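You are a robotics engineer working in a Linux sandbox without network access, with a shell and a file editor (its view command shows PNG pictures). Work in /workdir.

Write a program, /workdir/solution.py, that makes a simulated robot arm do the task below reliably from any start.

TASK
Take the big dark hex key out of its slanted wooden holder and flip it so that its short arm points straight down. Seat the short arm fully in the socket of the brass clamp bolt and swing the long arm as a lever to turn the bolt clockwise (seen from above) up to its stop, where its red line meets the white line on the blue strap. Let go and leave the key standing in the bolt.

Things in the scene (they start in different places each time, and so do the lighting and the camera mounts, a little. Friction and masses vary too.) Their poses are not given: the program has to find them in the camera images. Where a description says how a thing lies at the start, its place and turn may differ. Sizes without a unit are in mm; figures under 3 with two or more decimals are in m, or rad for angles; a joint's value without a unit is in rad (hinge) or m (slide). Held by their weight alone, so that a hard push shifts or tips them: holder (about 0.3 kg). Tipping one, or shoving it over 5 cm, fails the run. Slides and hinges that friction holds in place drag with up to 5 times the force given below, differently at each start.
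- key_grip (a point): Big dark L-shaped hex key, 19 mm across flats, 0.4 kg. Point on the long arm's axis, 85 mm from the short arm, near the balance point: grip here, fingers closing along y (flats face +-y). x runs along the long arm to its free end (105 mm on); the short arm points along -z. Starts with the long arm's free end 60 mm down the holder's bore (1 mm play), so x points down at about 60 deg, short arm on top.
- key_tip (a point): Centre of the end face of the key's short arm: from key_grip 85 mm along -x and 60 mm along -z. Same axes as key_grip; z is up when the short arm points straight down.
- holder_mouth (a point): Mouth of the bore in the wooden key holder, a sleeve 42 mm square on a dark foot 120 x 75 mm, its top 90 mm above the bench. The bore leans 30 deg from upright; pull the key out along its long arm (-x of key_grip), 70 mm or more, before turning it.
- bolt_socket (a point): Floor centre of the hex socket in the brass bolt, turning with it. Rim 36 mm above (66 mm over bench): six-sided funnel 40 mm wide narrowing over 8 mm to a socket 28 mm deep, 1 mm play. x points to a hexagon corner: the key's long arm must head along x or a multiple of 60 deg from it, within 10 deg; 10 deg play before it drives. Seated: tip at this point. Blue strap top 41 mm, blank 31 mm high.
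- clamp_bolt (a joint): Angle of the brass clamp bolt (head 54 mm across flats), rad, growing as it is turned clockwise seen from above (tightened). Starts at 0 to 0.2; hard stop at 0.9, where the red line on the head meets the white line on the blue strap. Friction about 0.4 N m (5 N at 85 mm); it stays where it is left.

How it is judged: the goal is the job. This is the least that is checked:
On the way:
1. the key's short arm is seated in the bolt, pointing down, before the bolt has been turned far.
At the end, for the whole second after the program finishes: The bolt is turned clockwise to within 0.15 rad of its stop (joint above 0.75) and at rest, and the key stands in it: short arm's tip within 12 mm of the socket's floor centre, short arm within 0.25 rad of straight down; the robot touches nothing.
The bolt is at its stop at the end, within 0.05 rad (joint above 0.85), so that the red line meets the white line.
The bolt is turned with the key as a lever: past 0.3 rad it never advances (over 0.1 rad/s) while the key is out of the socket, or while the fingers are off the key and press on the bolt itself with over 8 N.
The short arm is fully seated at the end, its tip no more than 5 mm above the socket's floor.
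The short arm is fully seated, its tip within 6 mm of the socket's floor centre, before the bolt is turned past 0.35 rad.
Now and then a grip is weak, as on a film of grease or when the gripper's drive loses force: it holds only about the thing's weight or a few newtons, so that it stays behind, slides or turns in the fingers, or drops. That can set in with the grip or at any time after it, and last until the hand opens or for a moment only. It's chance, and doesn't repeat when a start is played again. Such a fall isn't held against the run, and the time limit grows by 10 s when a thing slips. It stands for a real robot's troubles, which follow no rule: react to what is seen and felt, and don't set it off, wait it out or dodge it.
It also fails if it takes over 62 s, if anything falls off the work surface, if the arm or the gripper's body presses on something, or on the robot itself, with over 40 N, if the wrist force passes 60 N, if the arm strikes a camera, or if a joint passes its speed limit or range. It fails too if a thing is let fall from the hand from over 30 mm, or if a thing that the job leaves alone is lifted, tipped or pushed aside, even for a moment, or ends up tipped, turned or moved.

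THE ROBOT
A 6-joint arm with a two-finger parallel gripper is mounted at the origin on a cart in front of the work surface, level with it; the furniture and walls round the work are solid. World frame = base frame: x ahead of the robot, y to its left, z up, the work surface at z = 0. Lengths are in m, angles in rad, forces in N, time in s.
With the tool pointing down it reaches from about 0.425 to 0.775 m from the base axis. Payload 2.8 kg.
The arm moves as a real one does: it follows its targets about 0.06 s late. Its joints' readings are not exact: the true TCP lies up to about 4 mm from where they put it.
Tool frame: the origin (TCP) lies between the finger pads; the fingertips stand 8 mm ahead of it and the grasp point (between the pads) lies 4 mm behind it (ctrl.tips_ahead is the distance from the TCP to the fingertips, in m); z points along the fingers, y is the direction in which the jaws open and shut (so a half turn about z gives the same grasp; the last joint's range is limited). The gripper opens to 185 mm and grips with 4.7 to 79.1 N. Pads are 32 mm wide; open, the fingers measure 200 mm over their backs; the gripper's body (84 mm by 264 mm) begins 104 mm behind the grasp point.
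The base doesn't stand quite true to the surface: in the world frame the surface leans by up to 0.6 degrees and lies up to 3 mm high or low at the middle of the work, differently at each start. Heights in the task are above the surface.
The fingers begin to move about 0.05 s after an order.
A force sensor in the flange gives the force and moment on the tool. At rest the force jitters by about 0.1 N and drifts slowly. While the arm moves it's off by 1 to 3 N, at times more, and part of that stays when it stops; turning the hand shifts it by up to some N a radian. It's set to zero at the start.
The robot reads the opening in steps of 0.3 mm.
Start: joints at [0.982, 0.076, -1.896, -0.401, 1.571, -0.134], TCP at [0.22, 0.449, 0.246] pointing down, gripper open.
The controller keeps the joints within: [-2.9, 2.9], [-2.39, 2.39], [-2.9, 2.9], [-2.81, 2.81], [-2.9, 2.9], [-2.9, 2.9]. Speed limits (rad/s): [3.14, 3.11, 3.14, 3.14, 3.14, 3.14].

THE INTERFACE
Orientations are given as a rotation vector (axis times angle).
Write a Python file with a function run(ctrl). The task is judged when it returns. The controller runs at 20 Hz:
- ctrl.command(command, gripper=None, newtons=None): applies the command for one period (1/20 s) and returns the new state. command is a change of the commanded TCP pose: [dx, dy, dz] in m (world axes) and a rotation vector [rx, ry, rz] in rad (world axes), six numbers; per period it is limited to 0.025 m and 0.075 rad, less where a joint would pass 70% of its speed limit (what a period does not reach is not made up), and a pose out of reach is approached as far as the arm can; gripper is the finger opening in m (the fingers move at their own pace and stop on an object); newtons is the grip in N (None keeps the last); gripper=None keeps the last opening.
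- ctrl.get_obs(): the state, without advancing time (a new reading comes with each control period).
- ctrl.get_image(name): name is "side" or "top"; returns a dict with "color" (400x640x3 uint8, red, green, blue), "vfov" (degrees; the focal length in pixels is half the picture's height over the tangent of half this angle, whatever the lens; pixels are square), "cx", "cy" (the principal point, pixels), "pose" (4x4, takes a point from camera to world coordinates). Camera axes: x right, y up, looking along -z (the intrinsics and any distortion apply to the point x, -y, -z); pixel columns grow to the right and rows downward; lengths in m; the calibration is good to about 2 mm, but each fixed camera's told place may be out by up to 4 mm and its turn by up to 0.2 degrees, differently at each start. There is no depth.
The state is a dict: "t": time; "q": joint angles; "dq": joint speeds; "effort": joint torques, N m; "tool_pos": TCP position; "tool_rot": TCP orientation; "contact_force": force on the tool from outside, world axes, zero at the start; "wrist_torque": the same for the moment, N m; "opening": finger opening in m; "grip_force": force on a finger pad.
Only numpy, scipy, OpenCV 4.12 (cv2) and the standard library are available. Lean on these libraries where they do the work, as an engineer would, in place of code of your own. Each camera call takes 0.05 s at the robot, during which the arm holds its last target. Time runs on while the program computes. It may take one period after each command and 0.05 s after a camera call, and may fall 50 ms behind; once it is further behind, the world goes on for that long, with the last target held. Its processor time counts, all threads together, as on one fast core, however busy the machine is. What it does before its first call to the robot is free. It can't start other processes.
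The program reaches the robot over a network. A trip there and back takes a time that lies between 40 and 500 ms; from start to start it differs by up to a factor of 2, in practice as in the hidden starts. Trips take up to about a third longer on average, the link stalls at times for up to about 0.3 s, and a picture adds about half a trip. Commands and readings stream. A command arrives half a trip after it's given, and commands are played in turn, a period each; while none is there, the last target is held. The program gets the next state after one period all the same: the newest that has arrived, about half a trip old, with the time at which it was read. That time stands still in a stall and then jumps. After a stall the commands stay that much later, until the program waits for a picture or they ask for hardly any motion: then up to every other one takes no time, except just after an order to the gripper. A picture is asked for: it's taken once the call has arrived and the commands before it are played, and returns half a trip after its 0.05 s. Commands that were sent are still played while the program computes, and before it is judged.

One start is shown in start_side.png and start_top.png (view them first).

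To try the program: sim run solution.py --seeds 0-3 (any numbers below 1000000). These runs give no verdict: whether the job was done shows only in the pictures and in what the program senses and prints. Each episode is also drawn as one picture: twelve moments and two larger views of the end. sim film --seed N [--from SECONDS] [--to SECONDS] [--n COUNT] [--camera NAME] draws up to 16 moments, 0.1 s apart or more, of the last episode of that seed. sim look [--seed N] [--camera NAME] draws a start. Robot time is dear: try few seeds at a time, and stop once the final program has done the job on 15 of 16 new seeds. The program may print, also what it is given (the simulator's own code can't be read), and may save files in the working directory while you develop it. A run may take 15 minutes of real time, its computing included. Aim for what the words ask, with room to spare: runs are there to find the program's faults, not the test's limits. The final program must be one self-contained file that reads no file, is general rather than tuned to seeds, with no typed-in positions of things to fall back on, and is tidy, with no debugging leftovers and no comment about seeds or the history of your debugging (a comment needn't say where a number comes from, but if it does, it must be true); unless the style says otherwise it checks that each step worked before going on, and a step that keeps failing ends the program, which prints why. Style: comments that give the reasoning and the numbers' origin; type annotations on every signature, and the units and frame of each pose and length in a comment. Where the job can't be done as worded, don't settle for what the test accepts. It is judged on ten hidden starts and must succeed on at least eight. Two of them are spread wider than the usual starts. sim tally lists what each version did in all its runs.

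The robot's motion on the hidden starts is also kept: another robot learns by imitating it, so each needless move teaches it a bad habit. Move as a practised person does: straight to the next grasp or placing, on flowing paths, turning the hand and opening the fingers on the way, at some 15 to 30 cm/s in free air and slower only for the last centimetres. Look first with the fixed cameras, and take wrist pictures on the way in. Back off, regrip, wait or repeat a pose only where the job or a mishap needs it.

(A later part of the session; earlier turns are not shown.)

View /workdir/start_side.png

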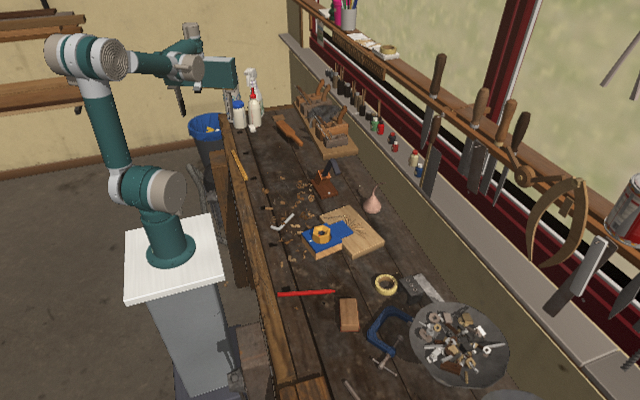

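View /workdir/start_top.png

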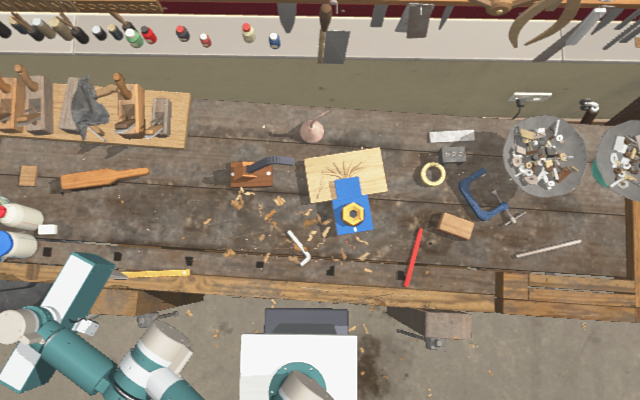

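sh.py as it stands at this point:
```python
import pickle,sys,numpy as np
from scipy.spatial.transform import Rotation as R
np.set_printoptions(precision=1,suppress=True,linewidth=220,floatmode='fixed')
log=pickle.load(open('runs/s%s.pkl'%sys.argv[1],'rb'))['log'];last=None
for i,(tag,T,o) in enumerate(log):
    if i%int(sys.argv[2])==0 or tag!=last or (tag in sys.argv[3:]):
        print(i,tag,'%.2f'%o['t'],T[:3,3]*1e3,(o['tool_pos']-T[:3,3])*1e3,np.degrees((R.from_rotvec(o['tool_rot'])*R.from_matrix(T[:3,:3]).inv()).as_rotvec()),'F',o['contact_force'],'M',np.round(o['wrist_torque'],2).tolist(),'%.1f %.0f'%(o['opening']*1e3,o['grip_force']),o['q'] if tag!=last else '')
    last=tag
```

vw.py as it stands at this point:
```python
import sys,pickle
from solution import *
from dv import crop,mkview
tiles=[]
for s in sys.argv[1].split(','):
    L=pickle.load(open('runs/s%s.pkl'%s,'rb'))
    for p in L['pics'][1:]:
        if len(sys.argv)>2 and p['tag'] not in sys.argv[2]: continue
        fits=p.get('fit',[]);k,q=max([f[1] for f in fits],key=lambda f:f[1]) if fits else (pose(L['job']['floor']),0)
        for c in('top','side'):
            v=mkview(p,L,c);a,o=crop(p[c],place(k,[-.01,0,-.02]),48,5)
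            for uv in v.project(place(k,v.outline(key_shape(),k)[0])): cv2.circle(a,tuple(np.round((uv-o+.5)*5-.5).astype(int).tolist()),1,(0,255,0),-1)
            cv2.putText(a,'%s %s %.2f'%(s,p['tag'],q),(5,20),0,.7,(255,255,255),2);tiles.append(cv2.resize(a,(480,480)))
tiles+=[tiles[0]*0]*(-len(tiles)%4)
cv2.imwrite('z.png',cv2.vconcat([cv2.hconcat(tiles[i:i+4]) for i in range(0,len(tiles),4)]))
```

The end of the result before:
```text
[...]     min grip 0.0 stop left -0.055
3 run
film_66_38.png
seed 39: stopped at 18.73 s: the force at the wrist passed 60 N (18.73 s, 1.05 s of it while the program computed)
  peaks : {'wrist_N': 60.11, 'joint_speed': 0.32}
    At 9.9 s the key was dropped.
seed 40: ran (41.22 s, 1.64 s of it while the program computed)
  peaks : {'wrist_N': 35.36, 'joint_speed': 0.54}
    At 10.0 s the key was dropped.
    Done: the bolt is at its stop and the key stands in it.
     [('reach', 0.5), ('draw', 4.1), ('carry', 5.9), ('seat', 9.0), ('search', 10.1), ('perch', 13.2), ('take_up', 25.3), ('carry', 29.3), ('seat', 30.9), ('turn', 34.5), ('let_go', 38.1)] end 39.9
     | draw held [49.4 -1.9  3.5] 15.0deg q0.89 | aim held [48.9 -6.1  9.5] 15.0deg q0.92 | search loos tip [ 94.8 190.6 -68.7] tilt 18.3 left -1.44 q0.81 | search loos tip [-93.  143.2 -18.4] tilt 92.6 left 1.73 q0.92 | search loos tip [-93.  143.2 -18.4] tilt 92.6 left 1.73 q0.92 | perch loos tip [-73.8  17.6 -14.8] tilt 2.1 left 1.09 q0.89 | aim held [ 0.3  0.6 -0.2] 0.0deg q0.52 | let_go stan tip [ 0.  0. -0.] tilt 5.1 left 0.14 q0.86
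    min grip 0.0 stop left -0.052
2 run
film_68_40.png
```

```bash
cd /workdir; sim film --seed 39 --from 9.5 --to 18.7 --n 8 --camera top; sim film --seed 36 --from 13 --to 24 --n 12 --camera side; python3 sh.py 40 4 | grep -E "perch" | head -64
```

```text
picture: /workdir/pics/part_0_39.png
picture: /workdir/pics/part_1_36.png
209 perch 13.22 [219.4 448.8 245.7] [0.3 0.4 0.8] [ 0.1 -0.1 -0.0] F [ 0.3 -0.2 -0.5] M [0.01, 0.01, 0.01] 65.1 0 [ 1.0  0.1 -1.9 -0.4  1.6 -0.1]
212 perch 13.38 [226.2 446.9 242.7] [-5.8  1.9  3.5] [ 0.0 -0.1  0.8] F [-0.4 -0.2  0.5] M [0.03, 0.07, 0.0] 58.6 0 
216 perch 13.58 [267.4 435.6 224.8] [-19.9   8.1  13.8] [ 0.2 -0.6  2.8] F [-0.7  2.2 -0.3] M [0.06, 0.06, 0.01] 42.4 0 
220 perch 13.78 [315.4 422.4 203.9] [-21.6   7.2  13.0] [-0.1 -0.4  3.0] F [-2.4  0.1 -0.5] M [-0.01, -0.03, -0.0] 42.1 0 
224 perch 13.97 [363.4 409.2 183.0] [-23.7   4.7   9.3] [-0.5 -0.1  3.0] F [-0.2 -0.8  0.5] M [-0.03, -0.0, -0.01] 42.1 0 
228 perch 14.17 [411.4 396.1 162.1] [-27.6   5.6  10.7] [-0.5 -0.0  3.4] F [ 0.1 -0.8 -1.4] M [0.0, 0.02, -0.0] 42.1 0 
232 perch 14.38 [459.4 382.9 141.2] [-24.1   4.6   9.2] [-0.5  0.0  3.0] F [-0.3  1.5  0.7] M [-0.04, -0.04, 0.01] 42.1 0 
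236 perch 14.58 [495.6 372.9 116.6] [-13.8   1.8  12.5] [-0.4  0.0  1.7] F [ 1.7 -1.9 -0.4] M [-0.08, -0.13, 0.0] 42.1 0 
240 perch 14.78 [499.5 371.9  82.0] [ 3.6 -0.9 19.5] [-0.1 -0.3 -0.2] F [ 1.6 -0.4  1.2] M [-0.06, -0.13, -0.0] 42.1 0 
244 perch 14.97 [499.4 372.1  58.0] [ 3.0 -1.5 12.4] [-0.1 -0.2 -0.2] F [ 0.5 -1.5  0.1] M [-0.07, -0.01, 0.01] 42.1 0 
248 perch 15.18 [499.2 372.7  45.8] [ 3.0 -1.7  7.5] [-0.0 -0.2 -0.2] F [ 0.3 -0.2  2.4] M [-0.09, 0.01, 0.02] 42.1 0 
252 perch 15.38 [499.0 373.2  33.8] [ 2.1 -1.0  7.4] [ 0.1 -0.2 -0.2] F [ 0.2 -0.4  0.8] M [-0.09, 0.01, 0.02] 42.1 0 
256 perch 15.57 [498.8 373.7  22.1] [ 0.9 -0.3  7.4] [ 0.0 -0.1 -0.1] F [ 0.0 -0.9  0.7] M [-0.05, 0.01, 0.02] 42.1 0 
260 perch 15.77 [498.8 373.9  16.9] [0.0 0.1 1.8] [-0.0 -0.0 -0.0] F [ 0.8 -0.5  0.3] M [-0.07, -0.01, 0.01] 42.1 0 
264 perch 15.98 [498.8 373.9  16.8] [0.1 0.3 0.3] [ 0.0 -0.1 -0.0] F [-0.3 -0.4  0.1] M [-0.06, -0.02, 0.0] 42.1 0 
268 perch 16.18 [498.7 374.0  15.6] [0.4 0.4 1.7] [ 0.1 -0.1 -0.0] F [-0.6 -0.8  0.3] M [-0.05, -0.02, 0.01] 42.1 0 
272 perch 16.38 [498.7 374.1  14.0] [0.6 0.5 2.2] [ 0.1 -0.2 -0.0] F [ 0.4 -0.2  0.9] M [-0.07, -0.01, 0.01] 42.1 0 
276 perch 16.57 [498.7 374.1  12.4] [0.6 0.4 1.9] [ 0.1 -0.1 -0.0] F [ 0.5 -0.4  0.2] M [-0.06, -0.0, 0.02] 42.1 0 
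280 perch 16.77 [498.7 374.2  10.8] [0.2 0.3 1.5] [ 0.0 -0.1 -0.0] F [0.7 0.1 0.2] M [-0.08, 0.01, 0.02] 42.1 0 
284 perch 16.98 [498.6 374.3   9.2] [0.2 0.4 1.6] [ 0.0 -0.1  0.0] F [ 0.4 -0.1  0.8] M [-0.07, -0.0, 0.02] 42.1 0 
288 perch 17.18 [498.6 374.3   7.6] [0.3 0.4 1.6] [ 0.0 -0.1  0.0] F [ 0.9 -0.7  0.0] M [-0.06, 0.0, 0.03] 42.1 0 
292 perch 17.38 [498.6 374.4   6.5] [0.5 0.5 2.4] [ 0.1 -0.2 -0.1] F [-17.0 -10.6  27.1] M [-3.04, 4.39, -0.25] 42.1 13 
296 perch 17.58 [498.6 374.3   8.0] [0.4 0.6 0.9] [ 0.1 -0.2 -0.1] F [-17.4 -12.6  28.4] M [-3.61, 4.54, -0.27] 42.1 14 
300 perch 17.78 [498.7 374.3   9.5] [ 0.4  0.6 -0.5] [ 0.1 -0.2 -0.1] F [-9.9 -8.6 16.7] M [-2.33, 2.63, -0.14] 42.1 8 
304 perch 17.96 [498.7 374.3   9.5] [ 0.8  0.0 -0.6] [-0.0 -0.2 -0.1] F [  2.5 -12.1   9.4] M [-2.7, -0.23, 0.03] 39.9 5 
308 perch 18.18 [498.7 374.3   9.5] [-0.0  0.8 -0.6] [ 0.1 -0.1 -0.1] F [1.5 0.1 4.9] M [0.25, -0.46, -0.01] 20.0 78 
312 perch 18.38 [498.7 374.3  18.5] [-1.6 -0.1 -9.1] [-0.1  0.2 -0.1] F [-0.4 -0.1 -5.3] M [-0.08, -0.18, 0.02] 20.0 78 
316 perch 18.58 [498.7 374.3  47.0] [ -3.7  -1.2 -18.3] [-0.2  0.5 -0.0] F [-0.3 -0.9 -6.7] M [-0.04, -0.21, 0.02] 20.0 78 
320 perch 18.77 [498.7 374.3  77.0] [ -2.7  -0.7 -18.8] [-0.1  0.3 -0.0] F [ 0.7 -0.7 -4.7] M [-0.02, -0.23, 0.01] 20.0 78 
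324 perch 18.98 [498.7 374.3 107.0] [ -2.8  -0.7 -16.6] [-0.1  0.3 -0.0] F [ 0.8 -1.1 -5.7] M [-0.02, -0.22, 0.02] 20.0 78 
328 perch 19.18 [498.7 374.3 137.0] [ -2.7  -0.7 -16.7] [-0.1  0.3 -0.0] F [ 0.7 -1.1 -5.8] M [-0.01, -0.21, 0.03] 20.0 78 
332 perch 19.38 [498.7 374.3 158.3] [-2.2 -0.4 -9.0] [-0.1  0.2 -0.0] F [-0.2 -0.1 -3.9] M [-0.01, -0.22, 0.02] 20.0 78 
336 perch 19.57 [498.7 373.9 160.0] [-0.9  0.7  0.5] [0.1 0.0 0.1] F [ 1.0 -0.0 -4.1] M [-0.02, -0.23, 0.02] 20.0 78 
340 perch 19.72 [498.9 356.3 159.4] [-0.4 16.6  0.8] [5.0 2.3 4.0] F [ 0.4  0.6 -3.9] M [0.04, -0.17, 0.02] 20.0 78 
344 perch 19.97 [499.5 321.3 158.4] [ 1.9 25.1  2.4] [7.8 2.3 5.8] F [ 1.3  0.1 -5.0] M [0.32, -0.16, 0.01] 20.0 78 
348 perch 20.18 [500.1 285.9 157.4] [-1.7 21.3  1.9] [7.2 1.2 5.2] F [ 0.6  0.4 -3.4] M [0.73, 0.0, -0.03] 20.0 78 
352 perch 20.38 [500.6 251.0 156.3] [-1.8 22.8  2.8] [7.7 0.1 5.4] F [-0.5  1.5 -4.5] M [1.15, -0.09, -0.06] 20.0 78 
356 perch 20.58 [501.1 221.9 153.8] [-2.7 19.2  4.5] [ 5.6 -0.6  4.2] F [ 1.2  2.0 -4.0] M [1.46, -0.28, -0.1] 20.0 78 
360 perch 20.78 [501.2 214.9 138.4] [ 0.6  6.0 13.3] [ 1.0 -0.4  0.8] F [ 0.9  1.3 -3.9] M [1.53, -0.53, 0.02] 20.0 78 
364 perch 20.98 [501.2 214.9 118.4] [ 0.2  2.4 15.5] [ 0.1 -0.2  0.2] F [ 1.4  1.6 -3.9] M [1.67, -0.5, -0.04] 20.0 78 
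368 perch 21.18 [501.2 214.9  98.4] [-0.1  1.1 13.9] [ 0.0 -0.1  0.1] F [ 0.2  2.2 -4.8] M [1.68, -0.51, -0.05] 20.0 78 
372 perch 21.38 [501.2 214.9  84.3] [-0.0  0.4  8.3] [-0.0 -0.0  0.1] F [ 1.1  1.8 -3.2] M [1.75, -0.52, -0.04] 20.0 78 
376 perch 21.58 [501.2 214.9  83.3] [-0.3  0.1  0.0] [-0.1  0.0  0.1] F [ 0.8  1.1 -5.3] M [1.73, -0.51, -0.06] 20.0 78 
380 perch 21.78 [501.2 214.9  82.8] [-0.0  0.2  0.6] [-0.1 -0.0  0.1] F [ 1.0  1.4 -4.9] M [1.69, -0.5, -0.06] 20.0 78 
384 perch 21.98 [501.2 214.9  81.3] [0.6 0.6 2.2] [ 0.0 -0.1  0.1] F [ 0.7  0.9 -4.4] M [1.71, -0.5, -0.06] 20.0 78 
388 perch 22.18 [501.2 214.9  79.7] [0.8 0.7 3.3] [ 0.0 -0.2  0.1] F [ 0.8  0.9 -4.4] M [1.7, -0.5, -0.05] 20.0 78 
392 perch 22.38 [501.2 214.9  78.1] [0.4 0.4 2.6] [-0.0 -0.1  0.1] F [ 0.8  0.8 -4.6] M [1.7, -0.5, -0.05] 20.0 78 
396 perch 22.57 [501.2 214.9  76.5] [0.5 0.3 2.9] [-0.0 -0.1  0.1] F [-0.4  0.5  2.0] M [0.45, 0.35, -0.17] 20.0 78 
400 perch 22.78 [501.2 214.9  76.4] [1.1 0.4 2.4] [-0.0 -0.2  0.2] F [-2.3  0.5 12.1] M [-1.33, 1.44, -0.53] 20.0 78 
404 perch 22.98 [501.2 214.9  78.8] [ 1.3  0.4 -0.1] [-0.0 -0.2  0.2] F [-2.5  0.5 13.2] M [-1.46, 1.49, -0.52] 20.0 78 
408 perch 23.18 [501.2 214.9  79.1] [ 1.2  0.4 -0.4] [-0.1 -0.2  0.2] F [-1.0  1.9 12.7] M [-1.18, 1.22, -0.38] 20.0 78 
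412 perch 23.38 [501.2 214.9  79.1] [ 0.8  0.1 -0.6] [-0.1 -0.1  0.2] F [ 1.4  1.0 -2.9] M [1.37, -0.35, 0.04] 34.4 1 
416 perch 23.58 [501.6 217.6  81.4] [-1.2 -3.3 -2.9] [-0.2  0.1  0.1] F [ 0.7  0.9 -3.2] M [1.36, -0.29, -0.03] 35.9 1 
420 perch 23.77 [503.1 226.2  88.8] [ 0.2 -6.9 -2.5] [-0.0 -0.1 -0.1] F [ 0.5  1.0 -2.8] M [1.29, -0.3, -0.02] 35.9 1 
424 perch 23.98 [504.7 235.3  98.7] [ 0.3 -5.2 -4.7] [-0.0 -0.2  0.0] F [ 0.6  1.6 -1.4] M [1.02, -0.23, -0.04] 35.9 0 
428 perch 24.18 [506.4 245.0 138.2] [ -1.9  -6.2 -27.1] [-0.3  0.3  0.1] F [ 0.7  2.0 -3.1] M [1.11, -0.24, -0.07] 35.9 0 
432 perch 24.38 [508.1 255.0 190.7] [ -1.5  -5.9 -30.5] [-0.3  0.3  0.1] F [ 1.1  1.4 -0.8] M [1.0, -0.23, -0.03] 35.9 0 
436 perch 24.57 [509.0 260.0 217.2] [ 1.4 -0.5 -5.4] [ 0.2 -0.4  0.1] F [1.0 2.5 2.5] M [0.85, -0.18, -0.05] 35.9 0
```

View /workdir/pics/part_0_39.png

```bash
cd /workdir; python3 vw.py 36,40 search,perch,aim; python3 sh.py 36 3 | grep perch | sed -n 20,80p | cut -c1-150
```

View /workdir/z.png

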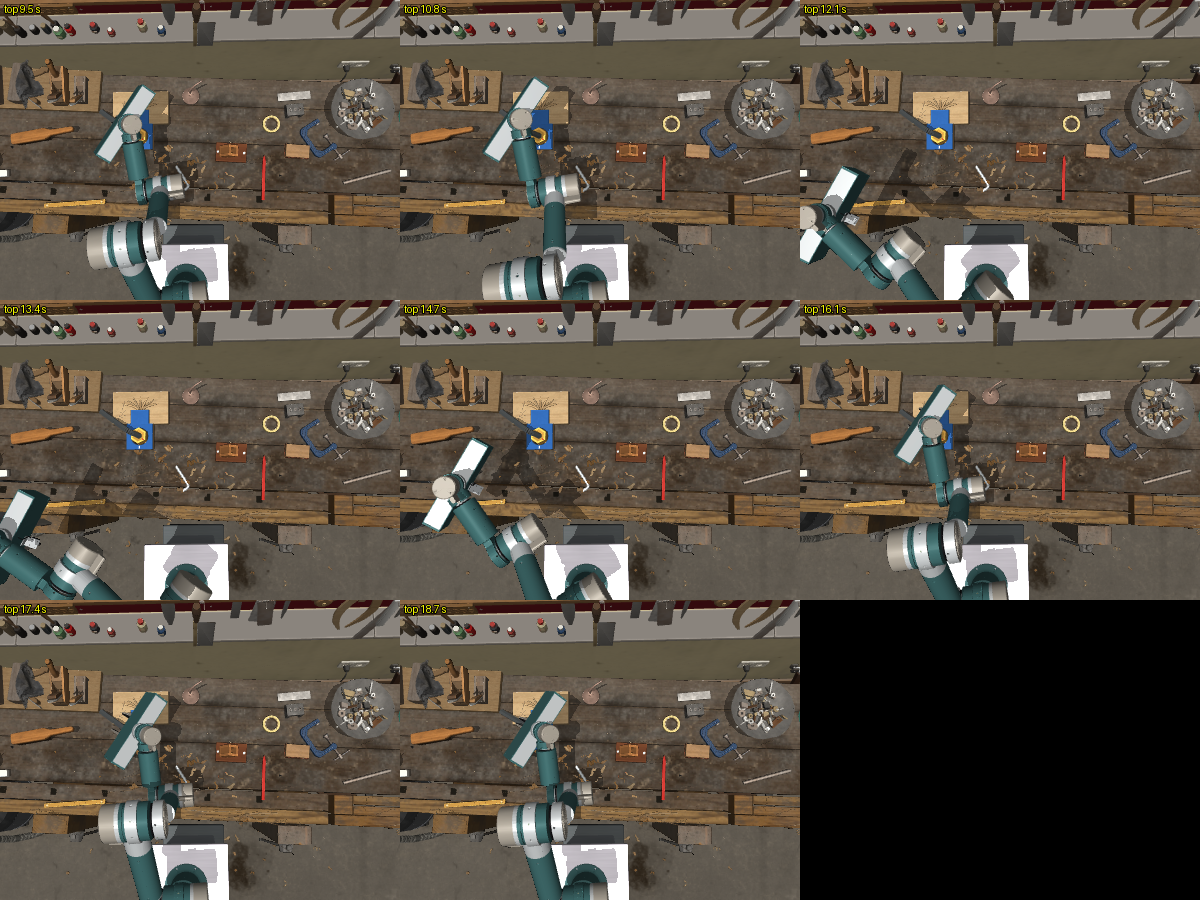

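```text
234 perch 13.97 [500.6 -72.4  68.6] [ 2.4  1.7 30.9] [ 0.1 -0.4 -0.1] F [-1.0  0.2  0.5] M [0.33, 0.03, 0.0] 42.1 0 
237 perch 14.13 [500.7 -74.4  59.7] [ 1.1  3.8 16.1] [ 0.1 -0.1  0.0] F [0.6 0.3 1.0] M [0.34, 0.02, 0.0] 42.1 0 
240 perch 14.27 [500.7 -76.4  50.9] [ 1.7  4.2 16.1] [ 0.1 -0.2  0.1] F [0.4 0.1 0.8] M [0.32, 0.02, -0.01] 42.1 0 
243 perch 14.42 [500.8 -78.5  42.2] [ 1.5  3.9 16.3] [ 0.1 -0.2  0.0] F [-0.6  0.1  0.3] M [0.3, 0.01, 0.0] 42.1 0 
246 perch 14.58 [500.8 -80.4  33.9] [ 0.6  3.3 13.8] [ 0.1 -0.1  0.0] F [ 0.6 -0.0  1.5] M [0.31, 0.02, -0.0] 42.1 0 
249 perch 14.73 [500.8 -81.3  30.1] [0.4 2.0 8.4] [ 0.1 -0.0  0.0] F [0.7 0.6 1.0] M [0.32, 0.02, -0.0] 42.1 0 
252 perch 14.88 [500.8 -81.3  29.9] [-0.2  0.6  1.4] [ 0.1  0.1 -0.0] F [ 1.0 -0.1 -0.2] M [0.32, 0.01, -0.0] 42.1 0 
255 perch 15.03 [500.8 -81.4  29.6] [0.0 0.3 0.5] [ 0.1  0.0 -0.0] F [0.5 0.0 0.2] M [0.31, 0.02, 0.01] 42.1 0 
258 perch 15.18 [500.8 -81.6  28.7] [0.3 0.4 1.8] [ 0.1 -0.1  0.0] F [0.5 0.1 0.2] M [0.31, 0.02, 0.0] 42.1 0 
261 perch 15.33 [500.8 -81.9  27.5] [0.7 0.6 2.5] [ 0.1 -0.1  0.0] F [ 0.7 -0.2  0.4] M [0.31, 0.02, -0.01] 42.1 0 
264 perch 15.48 [500.8 -82.1  26.4] [0.6 0.4 2.1] [ 0.1 -0.1  0.0] F [1.4 0.1 0.7] M [0.3, 0.0, 0.0] 42.1 0 
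267 perch 15.63 [500.8 -82.4  25.2] [0.1 0.5 1.7] [ 0.1 -0.0  0.0] F [-0.0  0.2  0.7] M [0.31, 0.01, -0.0] 42.1 0 
270 perch 15.77 [500.8 -82.7  24.0] [0.2 0.5 1.9] [ 0.1 -0.0  0.0] F [ 0.2 -0.3  1.0] M [0.31, 0.01, 0.0] 42.1 0 
273 perch 15.93 [500.8 -83.0  22.8] [0.2 0.4 1.8] [ 0.1 -0.0  0.0] F [0.6 0.4 0.7] M [0.31, 0.02, 0.0] 42.1 0 
276 perch 16.07 [500.9 -83.2  21.7] [0.2 0.5 1.8] [ 0.1 -0.0  0.0] F [ 0.5 -0.2  0.7] M [0.31, 0.02, 0.0] 42.1 0 
279 perch 16.23 [500.9 -83.5  20.5] [0.3 0.6 1.7] [ 0.1 -0.0  0.0] F [ 0.0 -0.0  0.9] M [0.31, 0.01, -0.0] 42.1 0 
282 perch 16.38 [500.9 -83.8  19.3] [0.3 0.6 1.7] [ 0.1 -0.0  0.0] F [ 0.3 -0.4  1.4] M [0.31, 0.01, -0.0] 42.1 0 
285 perch 16.53 [500.9 -84.0  18.2] [0.3 0.6 1.7] [ 0.1 -0.0  0.0] F [ 0.4 -0.2  0.4] M [0.31, 0.03, -0.0] 42.1 0 
288 perch 16.68 [500.9 -84.2  17.3] [0.2 0.5 1.4] [ 0.1 -0.0  0.0] F [ 0.7 -0.2  1.2] M [0.31, 0.02, 0.0] 42.1 0 
291 perch 16.83 [500.9 -84.3  17.2] [0.2 0.4 0.8] [ 0.1 -0.0  0.0] F [ 0.2 -0.2  0.7] M [0.32, 0.02, -0.0] 42.1 0 
294 perch 16.98 [500.9 -84.3  17.2] [0.2 0.4 0.7] [ 0.1 -0.0  0.0] F [ 0.2 -0.3  0.8] M [0.31, 0.02, -0.0] 39.9 0 
297 perch 17.13 [500.9 -84.3  17.2] [0.3 0.4 0.8] [ 0.1 -0.0  0.0] F [ 0.2 -0.6  2.2] M [0.15, 0.16, 0.06] 19.6 79 
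300 perch 17.28 [500.9 -84.3  18.7] [ 0.3  0.4 -0.7] [ 0.1 -0.0  0.0] F [ 0.5 -0.2  2.3] M [0.13, 0.13, 0.09] 19.6 79 
303 perch 17.43 [500.9 -84.3  32.5] [ -0.5   0.6 -13.9] [0.2 0.1 0.0] F [ 0.4 -0.2 -3.1] M [0.55, -0.06, 0.02] 19.6 79 
306 perch 17.57 [500.9 -84.3  54.7] [ -3.2   1.3 -23.6] [0.3 0.5 0.0] F [-0.6 -0.2 -4.4] M [0.62, -0.07, 0.0] 19.6 79 
309 perch 17.73 [500.9 -84.3  77.2] [ -4.1   1.5 -23.2] [0.3 0.5 0.0] F [ 1.7  0.3 -3.6] M [0.59, -0.04, -0.0] 19.6 79 
312 perch 17.88 [500.9 -84.3  99.7] [ -3.7   1.4 -21.7] [0.3 0.5 0.0] F [ 1.0 -0.5 -1.9] M [0.59, -0.05, -0.01] 19.6 79 
315 perch 18.03 [500.9 -84.3 122.2] [ -3.6   1.4 -21.9] [0.3 0.5 0.0] F [ 1.0 -0.6 -3.5] M [0.6, -0.05, -0.0] 19.6 79 
318 perch 18.18 [500.9 -84.3 140.3] [ -3.4   1.3 -17.7] [0.3 0.4 0.0] F [ 0.1 -0.2 -3.1] M [0.59, -0.02, -0.02] 19.6 79 
321 perch 18.33 [500.9 -84.3 144.5] [-2.0  1.1 -4.3] [0.2 0.1 0.0] F [ 0.7 -0.0 -1.9] M [0.56, -0.02, -0.0] 19.6 79 
324 perch 18.48 [499.1 -87.9 144.7] [ 0.3  4.5 -1.2] [0.2 1.2 1.5] F [ 0.9  0.4 -3.1] M [0.65, -0.04, 0.0] 19.6 79 
327 perch 18.63 [ 491.9 -103.5  145.6] [ 8.8 14.1  0.7] [0.3 3.8 5.8] F [ 0.8 -0.6 -0.2] M [0.42, -0.21, 0.04] 19.6 79 
330 perch 18.77 [ 482.9 -122.8  146.6] [14.1 24.8  0.3] [ 1.3  6.7 10.3] F [ 2.0  0.0 -0.3] M [0.65, -0.18, 0.08] 19.6 79 
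333 perch 18.93 [ 473.8 -142.0  147.6] [12.5 23.3  2.0] [2.4 5.7 9.7] F [-0.9  0.1 -1.5] M [0.69, 0.38, -0.06] 19.6 79 
336 perch 19.08 [ 464.8 -161.3  148.7] [12.3 22.8  2.3] [3.3 5.3 9.8] F [ 0.3 -0.8 -3.5] M [0.73, 0.3, -0.01] 19.6 79 
339 perch 19.23 [ 455.8 -180.6  149.7] [12.1 22.7  1.9] [ 4.2  4.7 10.0] F [-3.1 -0.6 -2.4] M [0.88, 0.34, -0.03] 19.6 79 
342 perch 19.38 [ 446.8 -199.8  150.7] [12.3 23.4  1.1] [ 5.2  4.3 10.6] F [-0.8 -1.0 -2.7] M [1.07, 0.33, -0.0] 19.6 79 
345 perch 19.53 [ 437.8 -219.1  151.8] [10.7 20.6  0.2] [ 5.6  3.4 10.0] F [-1.0 -1.7 -3.1] M [1.2, 0.29, -0.03] 19.6 79 
348 perch 19.68 [ 429.0 -237.8  152.4] [ 8.1 20.6 -1.7] [6.2 2.8 9.9] F [-5.4 -1.2 -1.8] M [1.43, 0.21, -0.06] 19.6 79 
351 perch 19.83 [ 424.1 -248.4  146.2] [ 4.1 12.5  5.9] [4.0 1.1 6.2] F [-3.8  0.3 -1.3] M [1.53, 0.02, -0.05] 19.6 79 
354 perch 19.98 [ 423.6 -249.4  132.0] [ 0.2  1.0 17.9] [ 0.8 -0.2  0.9] F [-3.1 -0.4 -0.3] M [1.53, -0.12, -0.02] 19.6 79 
357 perch 20.13 [ 423.6 -249.4  117.0] [-1.5 -1.0 18.2] [ 0.3 -0.0 -0.1] F [-2.8 -0.0 -1.8] M [1.63, -0.16, -0.01] 19.6 79 
360 perch 20.27 [ 423.6 -249.4  102.0] [-2.0 -0.8 17.9] [ 0.3  0.1 -0.1] F [-2.4  0.4 -0.5] M [1.64, -0.16, -0.01] 19.6 79 
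363 perch 20.43 [ 423.6 -249.4   87.9] [-1.9 -0.9 16.2] [ 0.3  0.1 -0.1] F [-3.5 -0.4 -0.9] M [1.64, -0.15, -0.0] 19.6 79 
366 perch 20.58 [ 423.6 -249.4   81.7] [-1.9 -0.9  7.7] [ 0.3  0.2 -0.1] F [-2.9 -0.2 -0.4] M [1.67, -0.18, 0.01] 19.6 79 
369 perch 20.73 [ 423.6 -249.4   81.4] [-2.0 -1.7  1.3] [-0.0  0.2 -0.2] F [-5.5  0.4  8.0] M [0.08, 0.91, -0.45] 19.6 79 
372 perch 20.88 [ 423.6 -249.4   81.4] [-1.1 -1.4  1.6] [-0.1  0.1 -0.1] F [-4.9 -1.4  6.6] M [0.01, 0.72, -0.22] 19.6 79 
375 perch 21.03 [ 423.6 -249.4   82.2] [-0.5 -0.8  0.9] [-0.1 -0.0 -0.0] F [-4.9 -1.0  6.9] M [-0.08, 0.74, -0.18] 19.6 79 
378 perch 21.18 [ 423.6 -249.4   84.1] [ 0.2 -0.1 -0.5] [-0.1 -0.2  0.0] F [-3.9 -0.9  3.1] M [0.75, 0.33, -0.11] 19.6 79 
381 perch 21.33 [ 423.6 -249.4   84.4] [1.2 0.7 0.3] [ 0.1 -0.2  0.1] F [-3.3 -0.4 -1.7] M [1.62, -0.14, 0.01] 19.6 79 
384 perch 21.48 [ 423.6 -249.4   84.4] [1.3 0.7 0.6] [ 0.1 -0.3  0.1] F [-3.4 -0.9  1.0] M [1.2, 0.0, 0.01] 27.3 0 
387 perch 21.63 [ 423.6 -249.4   84.4] [1.3 0.6 0.6] [ 0.1 -0.3  0.1] F [-3.3 -0.5  0.1] M [1.28, 0.04, -0.02] 35.6 0 
390 perch 21.77 [ 423.7 -246.7   86.7] [ 1.1 -1.8 -1.3] [ 0.0 -0.2  0.1] F [-3.2 -0.9  0.7] M [1.26, -0.0, 0.01] 35.9 1 
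393 perch 21.77 [ 423.9 -240.3   92.1] [ 0.9 -8.3 -6.7] [ 0.0 -0.2  0.1] F [-3.2 -0.9  0.7] M [1.26, -0.0, 0.01] 35.9 1 
396 perch 22.07 [ 424.1 -233.4   97.9] [  0.2 -10.1  -8.1] [-0.0 -0.1  0.1] F [-2.3 -1.1  0.1] M [1.25, -0.05, 0.07] 35.9 0 
399 perch 22.23 [ 424.3 -226.3  110.1] [ -0.3 -10.4 -15.1] [ 0.0 -0.0  0.1] F [-3.5 -0.5  1.2] M [1.24, 0.07, -0.07] 35.9 0 
402 perch 22.38 [ 424.5 -218.8  143.4] [ -0.2 -10.7 -41.5] [0.0 0.0 0.1] F [-3.3 -1.0 -0.7] M [1.31, 0.05, -0.05] 35.9 0 
405 perch 22.53 [ 424.7 -211.1  183.2] [ -1.6 -10.4 -61.6] [0.1 0.5 0.1] F [-2.0 -0.7 -0.8] M [1.41, 0.02, -0.04] 35.9 0 
408 perch 22.68 [ 424.9 -204.9  215.3] [ -3.4  -8.8 -54.1] [0.1 0.5 0.1] F [-3.9 -0.3  1.7] M [1.1, 0.02, -0.03] 35.9 0 
411 perch 22.83 [ 424.9 -203.5  222.9] [ -2.7  -3.0 -21.2] [-0.0  0.2  0.1] F [-5.4 -2.1  2.2] M [1.05, -0.0, -0.02] 35.9 0 
472 perch 27.64 [219.4 448.8 245.7] [0.3 0.4 0.9] [ 0.1 -0.1 -0.0] F [-0.0 -0.2 -0.0] M [0.0, 0.01, -0.0] 65.1 0 [ 1.0  0.1 -1.9 -0.4  1.6 -0.1]
```

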